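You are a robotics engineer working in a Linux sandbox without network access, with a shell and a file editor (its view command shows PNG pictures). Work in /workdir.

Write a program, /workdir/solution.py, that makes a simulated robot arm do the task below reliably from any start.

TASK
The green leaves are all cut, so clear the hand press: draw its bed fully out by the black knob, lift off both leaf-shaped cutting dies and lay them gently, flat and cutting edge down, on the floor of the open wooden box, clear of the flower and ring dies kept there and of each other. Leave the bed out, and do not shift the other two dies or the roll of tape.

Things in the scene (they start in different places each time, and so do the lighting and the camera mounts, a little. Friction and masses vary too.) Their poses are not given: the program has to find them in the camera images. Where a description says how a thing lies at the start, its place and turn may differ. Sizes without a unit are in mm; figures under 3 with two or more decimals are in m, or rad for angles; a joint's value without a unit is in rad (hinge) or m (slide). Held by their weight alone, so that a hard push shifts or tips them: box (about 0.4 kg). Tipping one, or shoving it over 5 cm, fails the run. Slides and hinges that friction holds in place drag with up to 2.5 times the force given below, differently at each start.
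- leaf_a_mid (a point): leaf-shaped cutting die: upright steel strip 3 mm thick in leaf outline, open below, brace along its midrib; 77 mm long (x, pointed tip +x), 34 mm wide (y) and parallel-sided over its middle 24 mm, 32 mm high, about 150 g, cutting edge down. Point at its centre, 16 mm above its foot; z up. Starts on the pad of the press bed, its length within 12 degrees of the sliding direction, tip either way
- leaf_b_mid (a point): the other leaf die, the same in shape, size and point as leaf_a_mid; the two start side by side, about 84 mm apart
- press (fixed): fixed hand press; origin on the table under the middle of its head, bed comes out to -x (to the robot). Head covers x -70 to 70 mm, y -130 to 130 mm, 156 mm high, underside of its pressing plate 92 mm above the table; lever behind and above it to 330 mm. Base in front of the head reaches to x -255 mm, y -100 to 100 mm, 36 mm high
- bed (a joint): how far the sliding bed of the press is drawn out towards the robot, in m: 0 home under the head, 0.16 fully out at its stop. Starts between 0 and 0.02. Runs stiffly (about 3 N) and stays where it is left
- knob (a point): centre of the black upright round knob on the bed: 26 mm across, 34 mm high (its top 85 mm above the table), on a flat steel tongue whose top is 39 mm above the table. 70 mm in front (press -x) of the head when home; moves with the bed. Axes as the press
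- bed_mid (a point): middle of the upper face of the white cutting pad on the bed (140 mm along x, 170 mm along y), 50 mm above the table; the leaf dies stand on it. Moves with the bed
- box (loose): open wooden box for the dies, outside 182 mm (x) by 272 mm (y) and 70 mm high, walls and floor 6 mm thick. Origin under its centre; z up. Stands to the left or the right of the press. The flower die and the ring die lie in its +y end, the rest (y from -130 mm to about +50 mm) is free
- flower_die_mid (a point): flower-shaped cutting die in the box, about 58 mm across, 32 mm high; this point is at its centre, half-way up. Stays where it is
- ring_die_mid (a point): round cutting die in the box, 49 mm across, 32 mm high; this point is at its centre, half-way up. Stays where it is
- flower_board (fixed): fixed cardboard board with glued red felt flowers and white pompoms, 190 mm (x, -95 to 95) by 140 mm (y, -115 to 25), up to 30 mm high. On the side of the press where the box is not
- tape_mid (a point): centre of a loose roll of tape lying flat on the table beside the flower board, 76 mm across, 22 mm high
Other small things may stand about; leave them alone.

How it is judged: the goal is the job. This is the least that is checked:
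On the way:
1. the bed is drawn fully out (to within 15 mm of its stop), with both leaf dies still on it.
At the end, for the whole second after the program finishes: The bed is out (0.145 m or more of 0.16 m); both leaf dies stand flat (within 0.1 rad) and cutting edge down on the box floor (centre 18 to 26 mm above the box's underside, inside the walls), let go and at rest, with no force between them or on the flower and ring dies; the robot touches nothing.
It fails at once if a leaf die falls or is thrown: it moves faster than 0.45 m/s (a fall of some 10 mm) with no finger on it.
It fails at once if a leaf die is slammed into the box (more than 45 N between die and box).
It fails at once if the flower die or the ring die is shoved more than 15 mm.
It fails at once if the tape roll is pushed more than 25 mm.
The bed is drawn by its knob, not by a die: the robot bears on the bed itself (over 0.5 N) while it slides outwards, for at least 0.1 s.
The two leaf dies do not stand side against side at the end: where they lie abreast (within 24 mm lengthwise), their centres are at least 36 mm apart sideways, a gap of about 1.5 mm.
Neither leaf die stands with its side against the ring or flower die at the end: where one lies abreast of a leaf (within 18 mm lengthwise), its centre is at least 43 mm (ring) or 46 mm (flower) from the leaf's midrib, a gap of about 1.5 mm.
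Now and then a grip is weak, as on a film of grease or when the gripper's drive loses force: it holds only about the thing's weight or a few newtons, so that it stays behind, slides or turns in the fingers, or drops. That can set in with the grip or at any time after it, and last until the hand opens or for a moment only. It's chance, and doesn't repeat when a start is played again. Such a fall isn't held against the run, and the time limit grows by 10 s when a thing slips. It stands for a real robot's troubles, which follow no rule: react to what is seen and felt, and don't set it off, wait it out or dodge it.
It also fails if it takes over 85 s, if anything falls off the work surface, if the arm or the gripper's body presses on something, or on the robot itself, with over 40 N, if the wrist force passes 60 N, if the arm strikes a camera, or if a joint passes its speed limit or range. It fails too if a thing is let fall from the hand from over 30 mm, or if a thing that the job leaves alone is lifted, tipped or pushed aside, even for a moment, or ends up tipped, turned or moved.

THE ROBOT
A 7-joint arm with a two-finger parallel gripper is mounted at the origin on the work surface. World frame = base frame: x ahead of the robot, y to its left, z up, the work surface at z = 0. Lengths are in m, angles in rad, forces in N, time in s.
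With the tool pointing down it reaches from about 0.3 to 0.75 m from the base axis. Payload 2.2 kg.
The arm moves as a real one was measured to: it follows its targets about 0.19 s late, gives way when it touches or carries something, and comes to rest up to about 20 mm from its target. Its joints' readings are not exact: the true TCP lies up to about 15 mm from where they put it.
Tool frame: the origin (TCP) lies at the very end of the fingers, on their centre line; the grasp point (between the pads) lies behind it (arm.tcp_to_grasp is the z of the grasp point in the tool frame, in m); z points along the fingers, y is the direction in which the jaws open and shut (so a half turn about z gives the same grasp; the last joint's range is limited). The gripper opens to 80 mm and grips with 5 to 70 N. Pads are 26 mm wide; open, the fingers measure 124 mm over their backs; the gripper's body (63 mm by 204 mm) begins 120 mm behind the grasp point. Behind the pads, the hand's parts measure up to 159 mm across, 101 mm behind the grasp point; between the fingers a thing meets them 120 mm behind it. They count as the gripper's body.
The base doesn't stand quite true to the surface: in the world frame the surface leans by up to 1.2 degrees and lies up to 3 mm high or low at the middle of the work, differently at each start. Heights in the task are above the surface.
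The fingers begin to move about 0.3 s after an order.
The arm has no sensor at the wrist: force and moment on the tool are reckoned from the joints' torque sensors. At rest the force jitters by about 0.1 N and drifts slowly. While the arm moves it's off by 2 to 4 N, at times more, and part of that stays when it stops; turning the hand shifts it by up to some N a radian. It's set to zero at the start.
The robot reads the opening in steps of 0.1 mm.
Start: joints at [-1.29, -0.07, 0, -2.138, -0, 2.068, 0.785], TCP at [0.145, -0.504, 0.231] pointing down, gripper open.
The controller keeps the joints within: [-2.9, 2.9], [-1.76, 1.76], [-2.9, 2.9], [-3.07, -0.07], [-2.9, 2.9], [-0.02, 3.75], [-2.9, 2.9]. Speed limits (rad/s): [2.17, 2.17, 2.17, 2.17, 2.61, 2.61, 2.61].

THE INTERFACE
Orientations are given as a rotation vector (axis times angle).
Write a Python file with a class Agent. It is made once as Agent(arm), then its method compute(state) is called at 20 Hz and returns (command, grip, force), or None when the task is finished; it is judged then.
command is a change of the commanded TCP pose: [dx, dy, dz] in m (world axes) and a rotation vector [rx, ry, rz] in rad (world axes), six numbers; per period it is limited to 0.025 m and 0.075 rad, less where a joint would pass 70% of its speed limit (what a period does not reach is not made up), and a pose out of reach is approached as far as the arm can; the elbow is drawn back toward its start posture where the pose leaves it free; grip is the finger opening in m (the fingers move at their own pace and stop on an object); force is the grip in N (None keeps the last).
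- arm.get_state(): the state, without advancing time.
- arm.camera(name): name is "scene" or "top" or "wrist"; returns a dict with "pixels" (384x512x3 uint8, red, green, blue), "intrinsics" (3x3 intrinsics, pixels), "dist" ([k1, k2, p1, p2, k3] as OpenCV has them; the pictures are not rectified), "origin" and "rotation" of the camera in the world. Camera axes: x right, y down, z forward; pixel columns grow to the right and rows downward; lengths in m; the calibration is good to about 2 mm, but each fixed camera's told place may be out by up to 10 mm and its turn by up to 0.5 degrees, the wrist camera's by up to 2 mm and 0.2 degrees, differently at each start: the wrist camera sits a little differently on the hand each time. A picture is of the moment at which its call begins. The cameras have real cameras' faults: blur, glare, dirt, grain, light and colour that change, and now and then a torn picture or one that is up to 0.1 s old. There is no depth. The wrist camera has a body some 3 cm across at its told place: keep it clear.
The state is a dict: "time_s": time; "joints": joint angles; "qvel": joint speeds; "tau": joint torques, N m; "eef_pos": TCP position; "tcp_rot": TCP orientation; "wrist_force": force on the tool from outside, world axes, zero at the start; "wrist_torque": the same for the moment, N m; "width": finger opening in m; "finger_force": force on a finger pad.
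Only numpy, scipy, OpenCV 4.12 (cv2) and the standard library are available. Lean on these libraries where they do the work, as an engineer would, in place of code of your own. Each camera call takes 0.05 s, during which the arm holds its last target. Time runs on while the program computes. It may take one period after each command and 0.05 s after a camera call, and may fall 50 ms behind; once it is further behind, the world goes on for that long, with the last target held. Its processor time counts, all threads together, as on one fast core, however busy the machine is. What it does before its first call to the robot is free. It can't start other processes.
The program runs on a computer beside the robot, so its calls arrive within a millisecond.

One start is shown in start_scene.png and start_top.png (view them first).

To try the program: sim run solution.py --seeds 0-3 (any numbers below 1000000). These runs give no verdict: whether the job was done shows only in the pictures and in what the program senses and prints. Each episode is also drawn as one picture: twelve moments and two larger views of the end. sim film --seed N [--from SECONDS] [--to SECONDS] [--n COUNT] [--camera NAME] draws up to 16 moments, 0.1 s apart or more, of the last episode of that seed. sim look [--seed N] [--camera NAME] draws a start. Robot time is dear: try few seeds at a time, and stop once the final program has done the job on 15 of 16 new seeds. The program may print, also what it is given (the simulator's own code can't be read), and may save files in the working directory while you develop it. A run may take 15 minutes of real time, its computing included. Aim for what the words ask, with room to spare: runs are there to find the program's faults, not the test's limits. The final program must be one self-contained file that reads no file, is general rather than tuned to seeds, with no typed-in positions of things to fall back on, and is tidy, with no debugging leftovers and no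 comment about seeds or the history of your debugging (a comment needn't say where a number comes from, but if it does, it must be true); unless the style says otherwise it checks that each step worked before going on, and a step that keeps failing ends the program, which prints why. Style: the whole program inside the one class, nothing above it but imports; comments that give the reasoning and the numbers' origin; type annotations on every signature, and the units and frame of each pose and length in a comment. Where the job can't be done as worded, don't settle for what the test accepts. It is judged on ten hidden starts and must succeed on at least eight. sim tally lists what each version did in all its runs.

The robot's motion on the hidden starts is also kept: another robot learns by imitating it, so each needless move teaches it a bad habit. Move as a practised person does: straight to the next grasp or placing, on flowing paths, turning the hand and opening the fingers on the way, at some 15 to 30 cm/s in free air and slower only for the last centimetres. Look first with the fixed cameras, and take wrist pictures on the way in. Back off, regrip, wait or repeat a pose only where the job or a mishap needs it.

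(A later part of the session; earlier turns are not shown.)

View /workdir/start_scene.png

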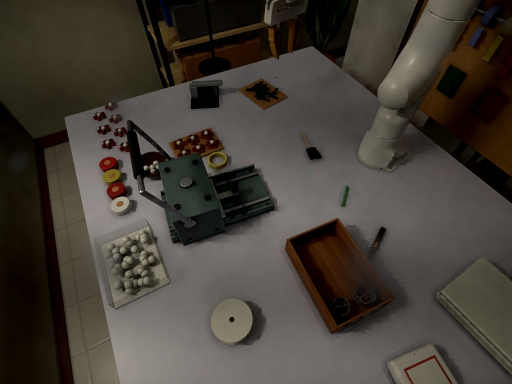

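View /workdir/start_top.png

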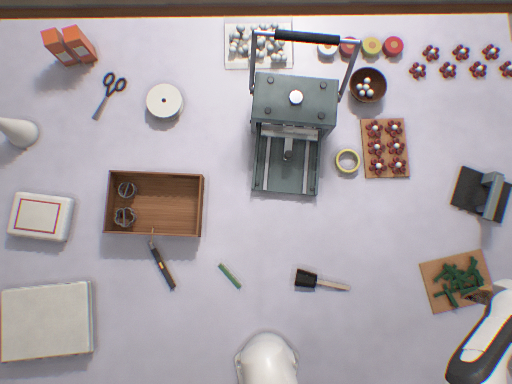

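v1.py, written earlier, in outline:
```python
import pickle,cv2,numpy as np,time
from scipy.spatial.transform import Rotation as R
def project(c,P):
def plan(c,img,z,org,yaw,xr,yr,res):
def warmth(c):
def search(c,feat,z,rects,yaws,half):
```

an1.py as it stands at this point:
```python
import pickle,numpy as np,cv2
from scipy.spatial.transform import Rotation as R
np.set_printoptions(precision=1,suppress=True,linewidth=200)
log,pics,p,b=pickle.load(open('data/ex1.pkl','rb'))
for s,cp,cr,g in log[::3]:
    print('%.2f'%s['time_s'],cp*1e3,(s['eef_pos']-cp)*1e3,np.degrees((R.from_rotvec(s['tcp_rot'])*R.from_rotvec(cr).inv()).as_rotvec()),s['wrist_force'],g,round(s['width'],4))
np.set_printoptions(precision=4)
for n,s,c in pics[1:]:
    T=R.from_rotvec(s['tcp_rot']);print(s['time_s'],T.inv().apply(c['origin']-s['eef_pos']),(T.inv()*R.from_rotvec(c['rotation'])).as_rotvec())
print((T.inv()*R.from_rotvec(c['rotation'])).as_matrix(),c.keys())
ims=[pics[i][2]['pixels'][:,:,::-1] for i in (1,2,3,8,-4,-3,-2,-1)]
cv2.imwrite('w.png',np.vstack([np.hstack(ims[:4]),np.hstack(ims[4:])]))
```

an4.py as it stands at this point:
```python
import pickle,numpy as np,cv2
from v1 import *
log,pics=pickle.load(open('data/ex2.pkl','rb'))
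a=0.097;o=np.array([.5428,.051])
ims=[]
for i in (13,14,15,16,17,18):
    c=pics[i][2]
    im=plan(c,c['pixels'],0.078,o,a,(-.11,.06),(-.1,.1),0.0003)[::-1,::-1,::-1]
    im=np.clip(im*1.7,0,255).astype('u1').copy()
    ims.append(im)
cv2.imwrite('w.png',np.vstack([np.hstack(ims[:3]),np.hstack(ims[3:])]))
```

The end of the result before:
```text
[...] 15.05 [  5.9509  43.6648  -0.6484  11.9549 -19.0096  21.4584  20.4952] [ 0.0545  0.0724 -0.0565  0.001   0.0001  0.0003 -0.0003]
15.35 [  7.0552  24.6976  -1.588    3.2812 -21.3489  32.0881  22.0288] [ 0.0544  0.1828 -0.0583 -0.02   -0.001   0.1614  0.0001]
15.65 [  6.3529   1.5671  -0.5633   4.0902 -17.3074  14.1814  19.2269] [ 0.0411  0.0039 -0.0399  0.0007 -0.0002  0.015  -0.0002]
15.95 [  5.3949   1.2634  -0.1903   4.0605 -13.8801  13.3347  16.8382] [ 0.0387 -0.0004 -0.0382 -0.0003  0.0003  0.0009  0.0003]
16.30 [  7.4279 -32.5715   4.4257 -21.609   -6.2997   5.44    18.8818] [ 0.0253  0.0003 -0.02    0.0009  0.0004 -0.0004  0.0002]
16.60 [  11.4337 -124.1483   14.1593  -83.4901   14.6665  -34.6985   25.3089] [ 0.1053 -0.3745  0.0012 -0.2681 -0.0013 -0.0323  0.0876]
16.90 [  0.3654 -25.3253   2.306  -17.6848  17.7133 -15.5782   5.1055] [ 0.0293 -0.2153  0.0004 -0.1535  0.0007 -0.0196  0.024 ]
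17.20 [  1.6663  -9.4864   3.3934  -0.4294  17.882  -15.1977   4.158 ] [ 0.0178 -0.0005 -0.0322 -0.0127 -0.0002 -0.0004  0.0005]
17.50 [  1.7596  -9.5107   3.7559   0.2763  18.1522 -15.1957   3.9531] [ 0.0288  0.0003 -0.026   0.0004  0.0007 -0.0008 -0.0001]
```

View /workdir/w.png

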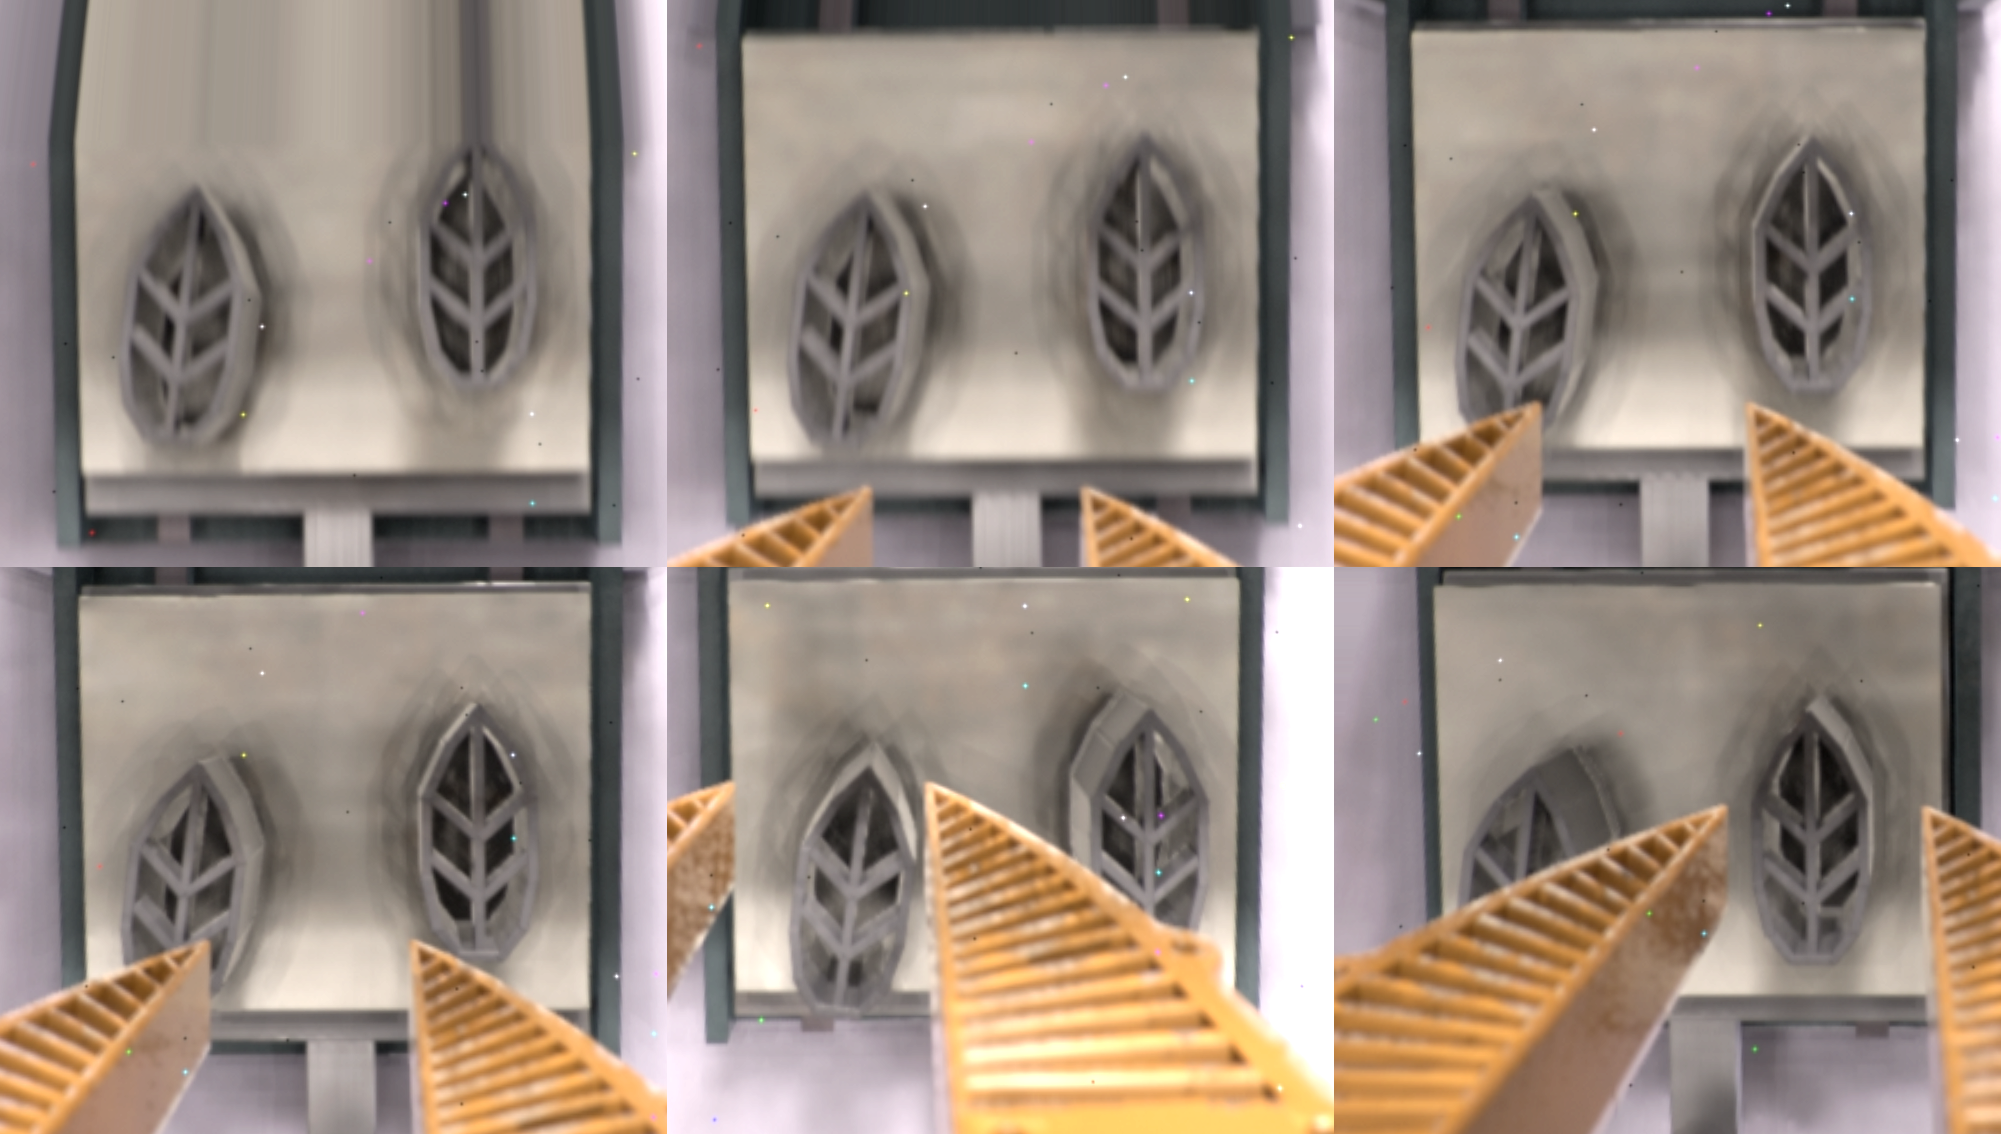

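```bash
cd /workdir; cat > v2.py <<'E'
import pickle,cv2,numpy as np,time
from scipy.spatial.transform import Rotation as R
from v1 import project,plan
def place(pose,P): return P@R.from_euler('ZYX',pose[3:]).as_matrix().T+pose[:3]
def edges(lines,step):
    """lines: (pts mm, z mm, sign); bright side on the left"""
    out=[]
    for k,(pts,z,sg) in enumerate(lines):
        pts=np.array(pts,float)
        for a,b in zip(pts[:-1],pts[1:]):
            L=np.linalg.norm(b-a);n=max(1,int(round(L/step)))
            for u in (np.arange(n)+.5)/n: out.append([*(a+u*(b-a))/1e3,z/1e3,*(b-a)/L/1e3,0,sg,k])
    return np.array(out)
def fingers(c,s):
    m=np.full((384,512),1,'u1');m[:3]=m[-3:]=0;m[:,:3]=m[:,-3:]=0
    if s is None: return m
    Rc=R.from_rotvec([-0.1747,-0.1763,1.5645]);cc=dict(c,origin=np.array([.0654,.0203,-.1847]),rotation=Rc.as_rotvec())
    for sd in(-1,1):
        P=np.array([(x*.016,sd*(s['width']/2+y),z) for x in(-1,1) for z,t in((.002,.005),(-.06,.03),(-.125,.042)) for y in(-.002,t)])
        cv2.fillConvexPoly(m,cv2.convexHull(project(cc,P).astype('i4')),0)
    return m
def grads(c,wt,blur):
    im=np.log(cv2.medianBlur(c['pixels'],3).astype('f4')+10)@np.array(wt,'f4')
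    im=cv2.GaussianBlur(im,(0,0),blur)
    return cv2.merge([cv2.Sobel(im,-1,1,0,scale=blur/8),cv2.Sobel(im,-1,0,1,scale=blur/8)])
def lin(c,M,pose):
    uv=project(c,place(pose,M[:,:3]));t=project(c,place(pose,M[:,:3]+M[:,3:6]))-uv
    n=np.c_[t[:,1],-t[:,0]]/np.linalg.norm(t,axis=1,keepdims=True)
    J=np.stack([(project(c,place(pose+d,M[:,:3]))-uv)/1e-4 for d in np.eye(6)*1e-4],-1)
    return uv,n,J
def resp(G,mask,uv,n,sg,soft):
    uv=uv.astype('f4');g=cv2.remap(G,uv,None,cv2.INTER_LINEAR);ok=cv2.remap(mask,uv,None,cv2.INTER_NEAREST)
    r=(g[...,0]*n[:,:1]+g[...,1]*n[:,1:])/np.sqrt(g[...,0]**2+g[...,1]**2+soft**2)
    return np.where(sg[:,None]==0,abs(r)-.3,r*sg[:,None])*ok,ok
def fit(c,mask,M,guess,span,step,sig,wt,soft=0.03):
    guess=np.array(guess,float);pose=guess.copy()
    if np.any(span):
        G=grads(c,wt,2.5);uv,n,J=lin(c,M,pose)
        D=np.stack(np.meshgrid(*[np.arange(-round(s/d),round(s/d)+1)*d for s,d in zip(span,step)]),-1).reshape(-1,len(span))
        r,ok=resp(G,mask,uv[:,None]+np.einsum('nik,ck->nci',J[...,:len(span)],D,optimize=True),n,M[:,6],soft)
        pose[:len(span)]+=D[r.sum(0).argmax()]
    G=grads(c,wt,1.0)
    for w in (5,4,3,2,2):
        uv,n,J=lin(c,M,pose);o=np.arange(-w,w+.1,.25)
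        U=(uv[:,None]+o[None,:,None]*n[:,None]).astype('f4')
        g=cv2.remap(G,U,None,cv2.INTER_CUBIC);ok=cv2.remap(mask,U,None,cv2.INTER_NEAREST).all(1)
        r=(g*n[:,None]).sum(-1);r=np.where(M[:,6:7]==0,abs(r),r*M[:,6:7])
        k=r.argmax(1);pk=r.max(1);e=o[k];good=ok&(k>0)&(k<len(o)-1)&(pk>0)
        W=good*pk**2/(pk**2+(soft/2)**2)/(1+(e/(w/2))**2)
        A=np.einsum('ni,nik->nk',n,J);Pr=np.diag(1/np.array(sig)**2)*4
        pose+=np.linalg.solve(A.T@(A*W[:,None])+Pr,A.T@(W*e)+Pr@(guess-pose))
    return pose,W.sum()/max(ok.sum(),1),ok.mean(),(e,W,uv,n,ok)
def draw(c,M,pose,mask,sc=2,gam=.6):
    im=(255*(cv2.resize(c['pixels'][:,:,::-1],None,fx=sc,fy=sc,interpolation=cv2.INTER_CUBIC)/255)**gam).astype('u1')
    cv2.drawContours(im,cv2.findContours(cv2.resize(mask,None,fx=sc,fy=sc),cv2.RETR_LIST,cv2.CHAIN_APPROX_SIMPLE)[0],-1,(255,0,0),1)
    for m,p in zip(M,pose):
      for u in project(c,place(p,m[:,:3])): cv2.circle(im,tuple(((u+.5)*sc).astype(int).tolist()),1,(0,0,255),-1)
    return im
def ex(x0,x1,y,z,sg): return ([(x0,y),(x1,y)],z,sg)   # sg=1: bright on +y
def ey(x,y0,y1,z,sg): return ([(x,y1),(x,y0)],z,sg)   # sg=1: bright on +x
def rails(x0,x1,zr=28): return [ex(x0,x1,66,zr,-1),ex(x0,x1,54,zr,1),ex(x0,x1,-54,zr,-1),ex(x0,x1,-66,zr,1),ex(x0,x1,100,36,1),ex(x0,x1,-100,36,-1)]
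BASE=edges(rails(-250,-110)+[ey(-255,-50,50,24,-1)],8)
circ=[(13*np.cos(a),13*np.sin(a)) for a in np.linspace(0,2*np.pi,25)]
KNOB=edges(rails(-90,40)+[ex(20,52,13,39,-1),ex(20,52,-13,39,1),ey(55,16,84,39,1),ey(55,-84,-16,39,1),(circ,85,-1)],6)
PAD=edges([ex(-68,68,85,50,-1),ex(-68,68,-85,50,1),ey(70,-83,83,50,-1),ey(-70,-83,83,50,1),ex(-85,70,100,36,1),ex(-85,70,-100,36,-1)],6)
LUM=[1/3]*3
def report(c,M,pose,dbg):
    e,W,uv,n,ok=dbg;t=M[:,3:6];nn=np.c_[-t[:,1],t[:,0],t[:,2]]
    s=((project(c,place(pose,M[:,:3]+nn))-uv)*n).sum(1)
    return np.array([np.sum((W*e/s)[M[:,7]==k])/(W[M[:,7]==k].sum()+1e-9) for k in range(int(M[-1,7])+1)]),np.array([W[M[:,7]==k].mean() for k in range(int(M[-1,7])+1)])
if __name__=='__main__':
    np.set_printoptions(precision=2,suppress=True,linewidth=200)
    p1=pickle.load(open('data/ex1.pkl','rb'))[1];p2=pickle.load(open('data/ex2.pkl','rb'))[1]
    ims=[];sig=[.02,.02,.01,.05,.01,.01]
    for n,s,c in [p1[1],p1[2],p1[3],p1[8]]+p2[1:7]:
        m=fingers(c,s);t=time.time()
        a=fit(c,m,BASE,[.675,.06,0,.07,0,0],[.03,.03,.012,.04],[.004,.003,.012,.04],sig,LUM)
        b=fit(c,m,KNOB,np.r_[place(a[0],np.array([-.15,0,0])),a[0][3:]],[.02,.003],[.002,.003],sig,LUM);t=time.time()-t
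        print('base',a[0]*1e3,'%.2f %.2f'%a[1:3],*report(c,BASE,a[0],a[3]),round(t,3));print('  knob',b[0]*1e3,'%.2f %.2f'%b[1:3],*report(c,KNOB,b[0],b[3]))
        ims.append(draw(c,[BASE,KNOB],[a[0],b[0]],m))
    for n,s,c in p2[11:]:
        m=fingers(c,s);a=fit(c,m,PAD,[.525,.05,0,.09,0,0],[.02,.015,.012,.04],[.003,.003,.012,.04],sig,LUM)
        print('pad',a[0]*1e3,'%.2f %.2f'%a[1:3],*report(c,PAD,a[0],a[3]));ims.append(draw(c,[PAD],[a[0]],m))
    cv2.imwrite('w.png',np.vstack([np.hstack([ims[0],ims[2]]),np.hstack([ims[7],ims[13]])]))
E
python3 v2.py
```

View /workdir/w.png

```text
base [680.55  63.2    2.76  99.01  -3.88  -0.75] 0.86 1.00 [ 0.03  0.21  0.13 -0.36 -0.22  0.15 -0.05] [0.86 0.92 0.88 0.85 0.84 0.88 0.69] 0.142
  knob [548.32  50.04   3.09 100.11  -8.82  -2.74] 0.75 1.00 [ 0.13  0.18  0.15 -0.4  -0.23  0.18 -0.73  0.76  0.06  0.25  0.04] [0.92 0.94 0.85 0.84 0.88 0.84 0.64 0.61 0.68 0.77 0.14]
base [704.76  67.2    2.99 101.77  -3.48  -1.51] 0.79 0.87 [ 0.06  0.17  0.36 -0.52 -0.26  0.07 -0.1 ] [0.9  0.92 0.66 0.57 0.61 0.75 0.2 ] 0.097
  knob [549.36  51.32   2.25 100.92  -5.82  -2.36] 0.77 0.92 [ 0.09  0.19  0.34 -0.57 -0.28  0.06 -0.66  0.53 -0.02 -0.09 -0.1 ] [0.89 0.9  0.67 0.58 0.64 0.84 0.64 0.73 0.98 0.9  0.24]
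base [708.71  69.34   3.61 103.36  -4.17  -1.3 ] 0.73 0.79 [ 0.32  0.21  0.02 -0.43 -0.45  0.16 -0.34] [0.53 0.81 0.7  0.53 0.49 0.65 0.2 ] 0.095
  knob [549.02  52.77   2.84 101.8  -11.06  -1.86] 0.73 0.84 [ 0.22  0.2   0.05 -0.43 -0.48  0.18 -0.58  0.83  0.09  0.   -0.15] [0.59 0.83 0.67 0.52 0.47 0.67 0.64 0.45 0.95 0.94 0.23]
base [711.26  69.72   4.06 102.39  -6.38  -1.4 ] 0.70 0.88 [ 0.31  0.19  0.07 -0.47 -0.39  0.16  0.05] [0.58 0.78 0.78 0.6  0.53 0.72 0.22] 0.096
  knob [548.43  52.98   2.81 102.3  -12.9   -3.51] 0.69 0.89 [ 0.36  0.19  0.01 -0.49 -0.46  0.19 -0.76  0.65  0.06 -0.02  0.01] [0.55 0.85 0.72 0.58 0.55 0.8  0.5  0.56 0.87 0.91 0.12]
base [708.64  70.89  -4.42 111.38  -0.27   0.06] 0.52 0.97 [ 1.68 -0.05  0.02 -1.44 -0.23  0.44 -0.11] [0.11 0.96 0.93 0.07 0.88 0.36 0.11] 0.096
  knob [547.98  52.67  -3.92 110.46  -0.78   0.34] 0.51 1.00 [ 1.59 -0.05  0.18 -1.35 -0.3   0.46  0.9  -1.43  0.    0.1   0.05] [0.15 0.97 0.88 0.14 0.85 0.33 0.45 0.2  0.93 0.74 0.02]
base [704.94  67.81   1.19 101.7   -3.13  -0.28] 0.64 0.78 [ 0.61 -0.1   0.23 -1.22 -0.35  0.29 -0.34] [0.44 0.68 0.63 0.26 0.56 0.57 0.26] 0.114
  knob [548.48  51.88   0.58 100.94  -6.34   2.44] 0.65 0.84 [ 0.72 -0.07  0.22 -1.26 -0.31  0.26  0.37 -0.24  0.06 -0.13  0.34] [0.41 0.69 0.65 0.25 0.58 0.65 0.82 0.89 0.94 0.86 0.16]
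base [708.56  68.25   3.19 101.89  -3.51  -0.49] 0.75 0.74 [ 0.29  0.11  0.09 -0.57 -0.26  0.2   0.11] [0.51 0.88 0.64 0.45 0.52 0.6  0.2 ] 0.07
  knob [548.99  51.95   2.44 101.43  -6.     0.11] 0.73 0.79 [ 0.3   0.08  0.05 -0.62 -0.27  0.21 -0.37  0.74  0.04 -0.1   0.21] [0.47 0.89 0.57 0.44 0.49 0.63 0.83 0.55 0.97 0.93 0.15]
base [709.07  68.88   3.07 101.5   -3.03  -1.02] 0.74 0.66 [ 0.54  0.09  0.04 -0.57 -0.35  0.16  0.21] [0.33 0.79 0.55 0.4  0.47 0.6  0.16] 0.093
  knob [548.9   52.56   2.56 101.17  -6.79  -3.61] 0.71 0.72 [ 0.45  0.03  0.   -0.52 -0.31  0.22 -0.5   0.5   0.1  -0.05 -0.16] [0.34 0.77 0.49 0.38 0.43 0.58 0.7  0.7  0.92 0.93 0.1 ]
base [710.96  70.04   3.23 102.49  -3.45  -1.42] 0.66 0.57 [ 0.66  0.24  0.05 -0.57 -0.41  0.13  0.1 ] [0.24 0.4  0.48 0.3  0.37 0.53 0.28] 0.075
  knob [548.66  53.32   2.51 101.61  -7.89  -2.13] 0.66 0.63 [ 0.64  0.14  0.   -0.49 -0.43  0.2  -0.51  0.55  0.12 -0.01  0.19] [0.21 0.41 0.4  0.31 0.32 0.49 0.64 0.61 0.88 0.98 0.16]
base [710.78  71.22   3.39 105.68  -4.09  -2.34] 0.59 0.52 [ 0.76  0.23  0.07 -0.58 -0.46  0.1   0.04] [0.16 0.32 0.38 0.24 0.3  0.44 0.29] 0.065
  knob [548.39  53.99   2.24 102.39  -8.58  -3.  ] 0.60 0.59 [ 0.62  0.14  0.13 -0.57 -0.39  0.14 -0.45  0.44  0.1  -0.08  0.11] [0.12 0.24 0.3  0.22 0.28 0.48 0.64 0.64 0.92 0.96 0.13]
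pad [513.94  51.48   1.61 102.71  -3.58   0.91] 0.74 0.55 [ 0.4  -0.31  0.    0.   -0.18  0.24] [0.25 0.38 0.   0.82 0.44 0.51]
pad [514.2   50.53   1.97 103.36  -5.3    1.43] 0.80 0.61 [ 0.2  -0.28  0.    0.01 -0.14  0.23] [0.44 0.52 0.   0.82 0.56 0.59]
pad [515.12  50.09   2.28 102.2   -9.51   1.52] 0.79 0.76 [ 0.13 -0.26  0.   -0.01 -0.1   0.24] [0.66 0.72 0.   0.75 0.74 0.78]
pad [529.27  51.19   2.61 101.82 -13.25   1.84] 0.66 1.00 [ 0.01 -0.14  1.59 -0.24 -0.2   0.34] [0.8  0.89 0.02 0.83 0.77 0.75]
pad [529.56  51.05   2.14 102.1  -12.96   2.87] 0.84 0.88 [ 0.09 -0.24 -0.   -0.01 -0.12  0.26] [0.78 0.82 0.9  0.43 0.73 0.8 ]
pad [529.57  51.06   1.93 102.87 -13.71   2.97] 0.85 0.85 [ 0.09 -0.23 -0.09  0.2  -0.08  0.21] [0.74 0.82 0.94 0.37 0.71 0.79]
pad [535.11  52.63   2.87  99.66 -12.37  -1.83] 0.77 0.75 [ 0.14 -0.02 -0.01  0.28 -0.17  0.05] [0.44 0.83 0.91 0.03 0.46 0.83]
pad [528.69  50.51   0.39 108.28 -10.     0.79] 0.77 0.67 [ 0.2  -0.32 -0.05  0.19 -0.18  0.01] [0.61 0.18 0.77 0.41 0.59 0.48]
```

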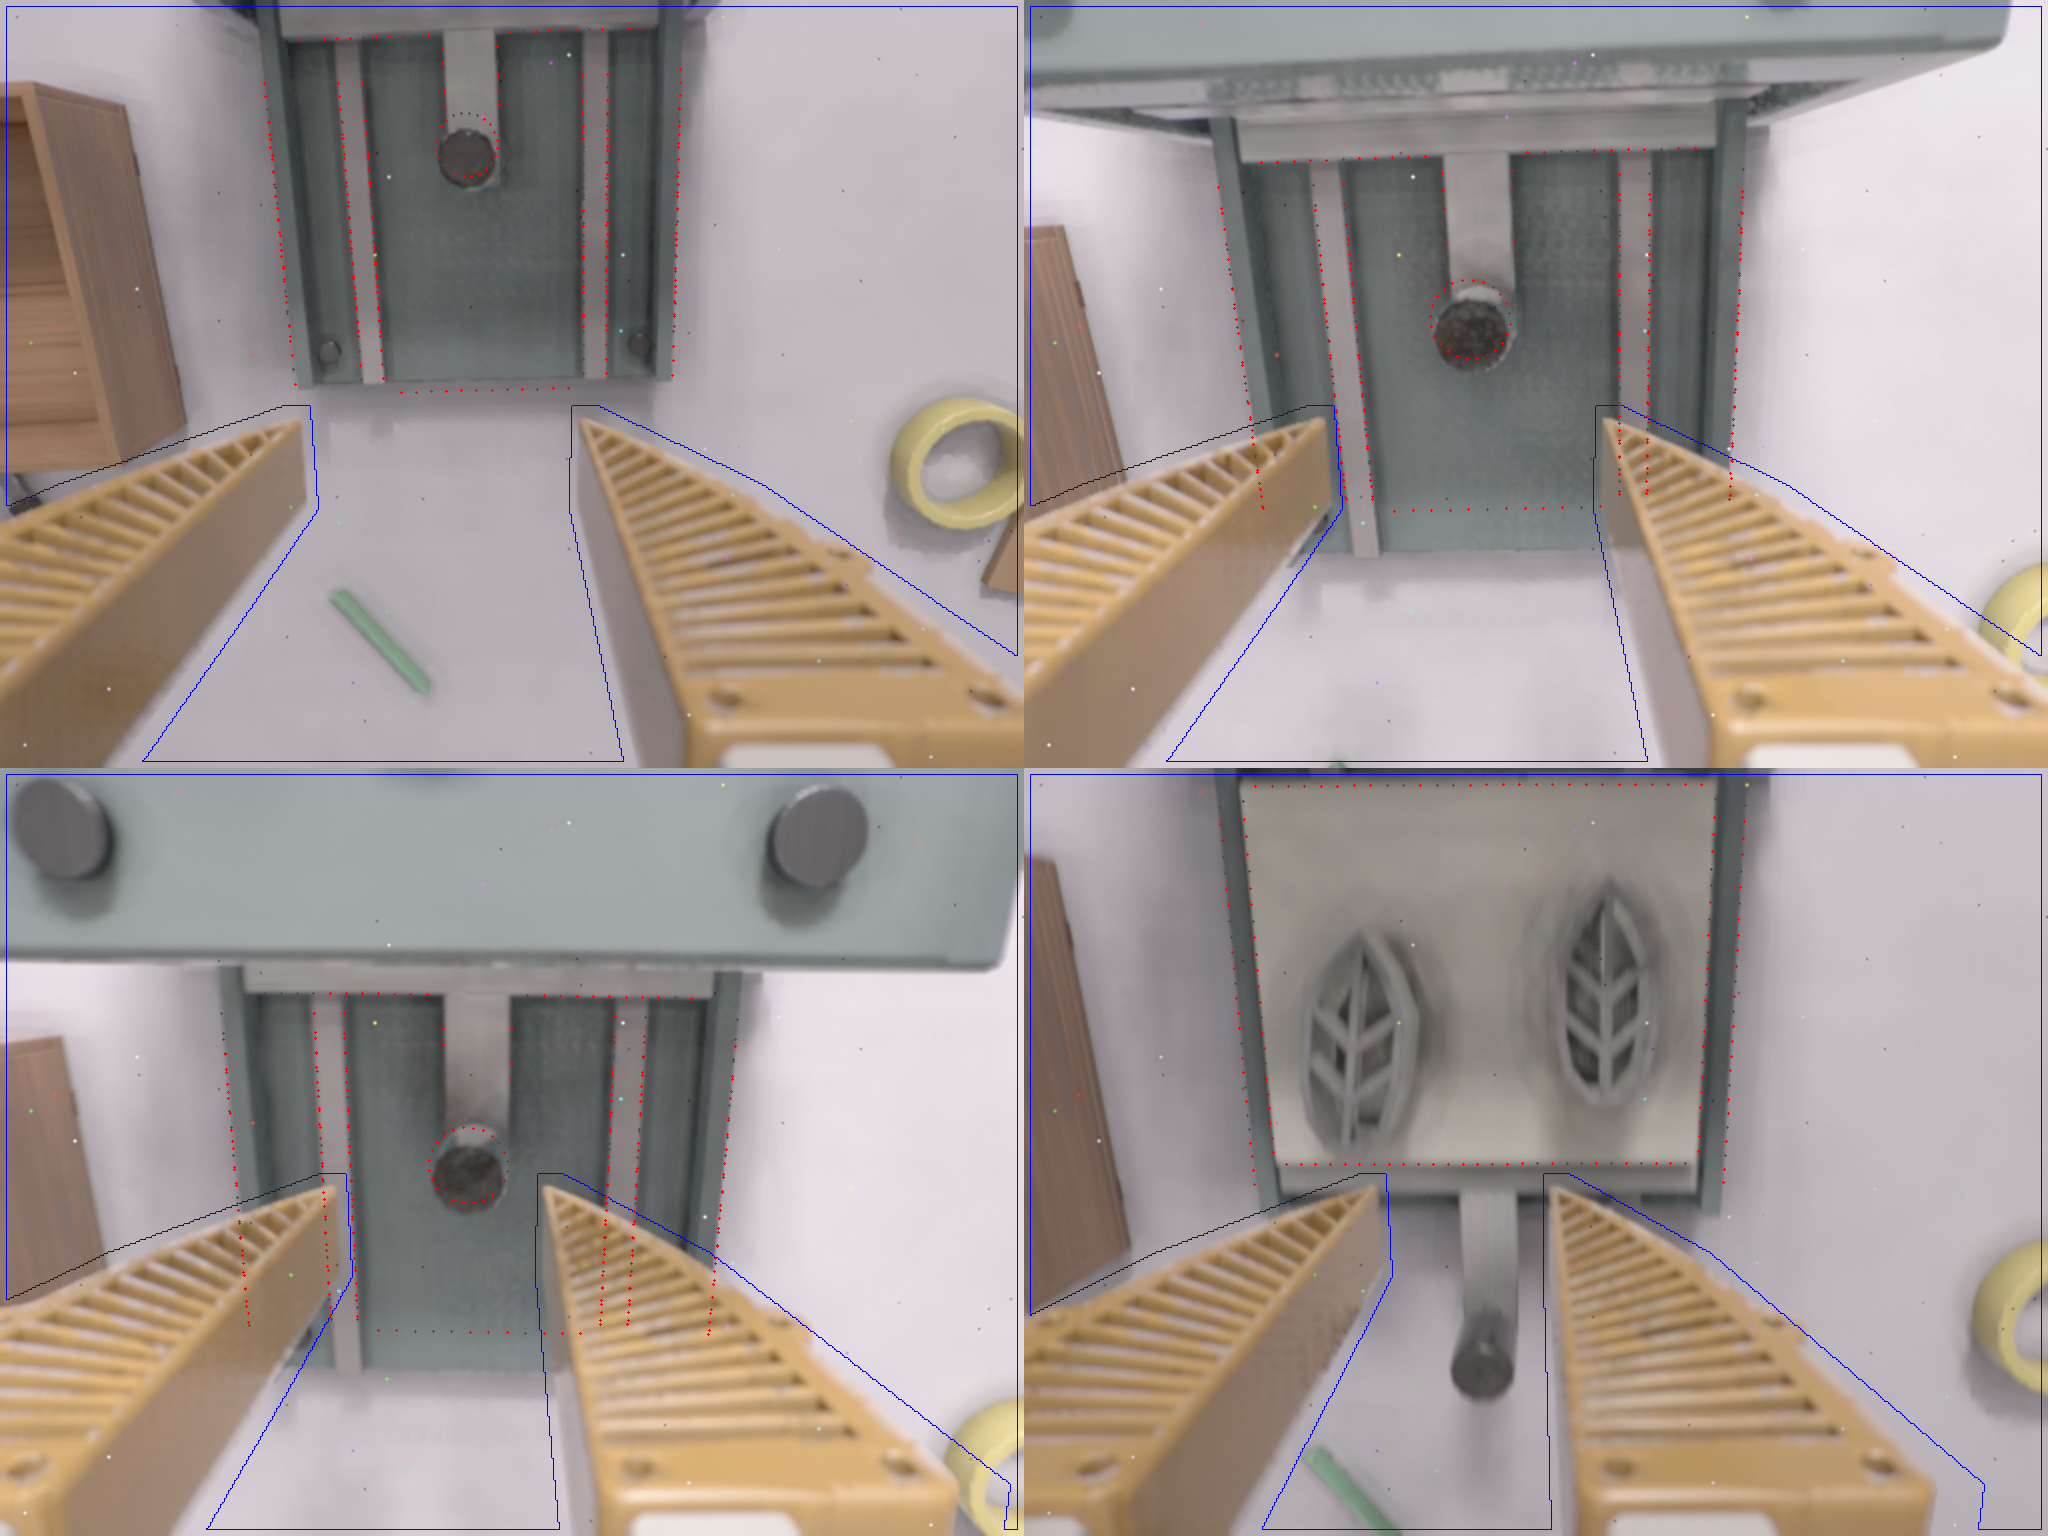

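```bash
cd /workdir; cat > an5.py <<'E'
from v2 import *
p2=pickle.load(open('data/ex2.pkl','rb'))[1]
np.set_printoptions(precision=1,suppress=True,linewidth=200)
def rib(a,b,w=3,sg=1):
    a,b=np.array(a,float),np.array(b,float);t=(b-a)/np.linalg.norm(b-a);n=np.array([-t[1],t[0]])*w/2
    return [([a-n,b-n],82,1),([b+n,a+n],82,1)]
L=edges(rib((-30,0),(28,0))+sum([rib((x+2.5,3.5*s),(x+8,11*s)) for x in(-17,0) for s in(1,-1)],[])+[([(38.5,0),(27,11),(12,17),(-12,17),(-29,14),(-38,6),(-38,-6),(-29,-14),(-12,-17),(12,-17),(27,-11),(38.5,0)],82,0)],2)
sig=[.02,.02,.01,.05,.01,.01];out=[]
for i in (14,15,16,17,18):
    n,s,c=p2[i];m=fingers(c,s);a=fit(c,m,PAD,[.5293,.051,.002,.1,0,0],[0],[1],sig,LUM)[0]
    for g in ((-6,-42,0),(-22,44,-.12)):
        g0=np.r_[place(a,np.array([g[0],g[1],0])/1e3),a[3]+g[2],a[4:]]
        b=fit(c,m,L,g0,[.008,.006,0,.1],[.001,.001,1,.05],[.01,.01,.0003,.1,.001,.001],LUM)
        print(i,b[0]*1e3,b[1:3])
        xs=np.arange(45,-45,-.1);ys=np.arange(25,-25,-.1);X,Y=np.meshgrid(xs,ys,indexing='ij')
        uv=project(c,place(b[0],np.stack([X,Y,X*0+82],-1)/1e3)).astype('f4')
        out.append(cv2.remap(c['pixels'],uv,None,cv2.INTER_CUBIC).mean(2))
def show(im):
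    im=cv2.cvtColor(np.clip((im-15)*2.4,0,255).astype('u1'),cv2.COLOR_GRAY2BGR)
    for x in range(50,900,100):
        for y in range(50,500,100): cv2.circle(im,(y,x),2,(0,0,255),-1)
    return im
av=np.mean([out[k] for k in(0,1,2,4,8)],0)
cv2.imwrite('w.png',np.hstack([show(out[4]),show(out[7]),show(out[8]),show((av+av[:,::-1])/2)]))
E
python3 an5.py
```

View /workdir/w.png

```text
14 [529.1   6.8   2.6 114.1 -13.1   1.5] (np.float64(0.4165062425166167), np.float64(1.0))
14 [503.6  90.5   2.5 -30.1 -13.1   1.5] (np.float64(0.37423844144736396), np.float64(1.0))
15 [529.2   6.7   2.  111.3 -13.    2.7] (np.float64(0.42950108704525036), np.float64(1.0))
15 [503.5  90.7   1.9 -26.3 -13.    2.7] (np.float64(0.5353371262296033), np.float64(0.8263157894736842))
16 [529.1   6.8   1.8 111.5 -13.7   2.8] (np.float64(0.43247401285857556), np.float64(0.9315789473684211))
16 [503.7  90.7   1.7 -34.1 -13.7   2.8] (np.float64(0.5322591118184529), np.float64(0.7))
17 [528.6   6.6   2.5  98.6 -15.   -2.7] (np.float64(0.5995884358628819), np.float64(0.7052631578947368))
17 [503.9  90.8   2.1 -36.7 -15.   -2.7] (np.float64(0.5650080927793718), np.float64(0.9842105263157894))
18 [526.9   5.8   0.3 115.3 -10.    0.6] (np.float64(0.5232182284421533), np.float64(1.0))
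18 [502.1  90.1   0.2 -26.2 -10.    0.6] (np.float64(0.5887682760915233), np.float64(0.29473684210526313))
```

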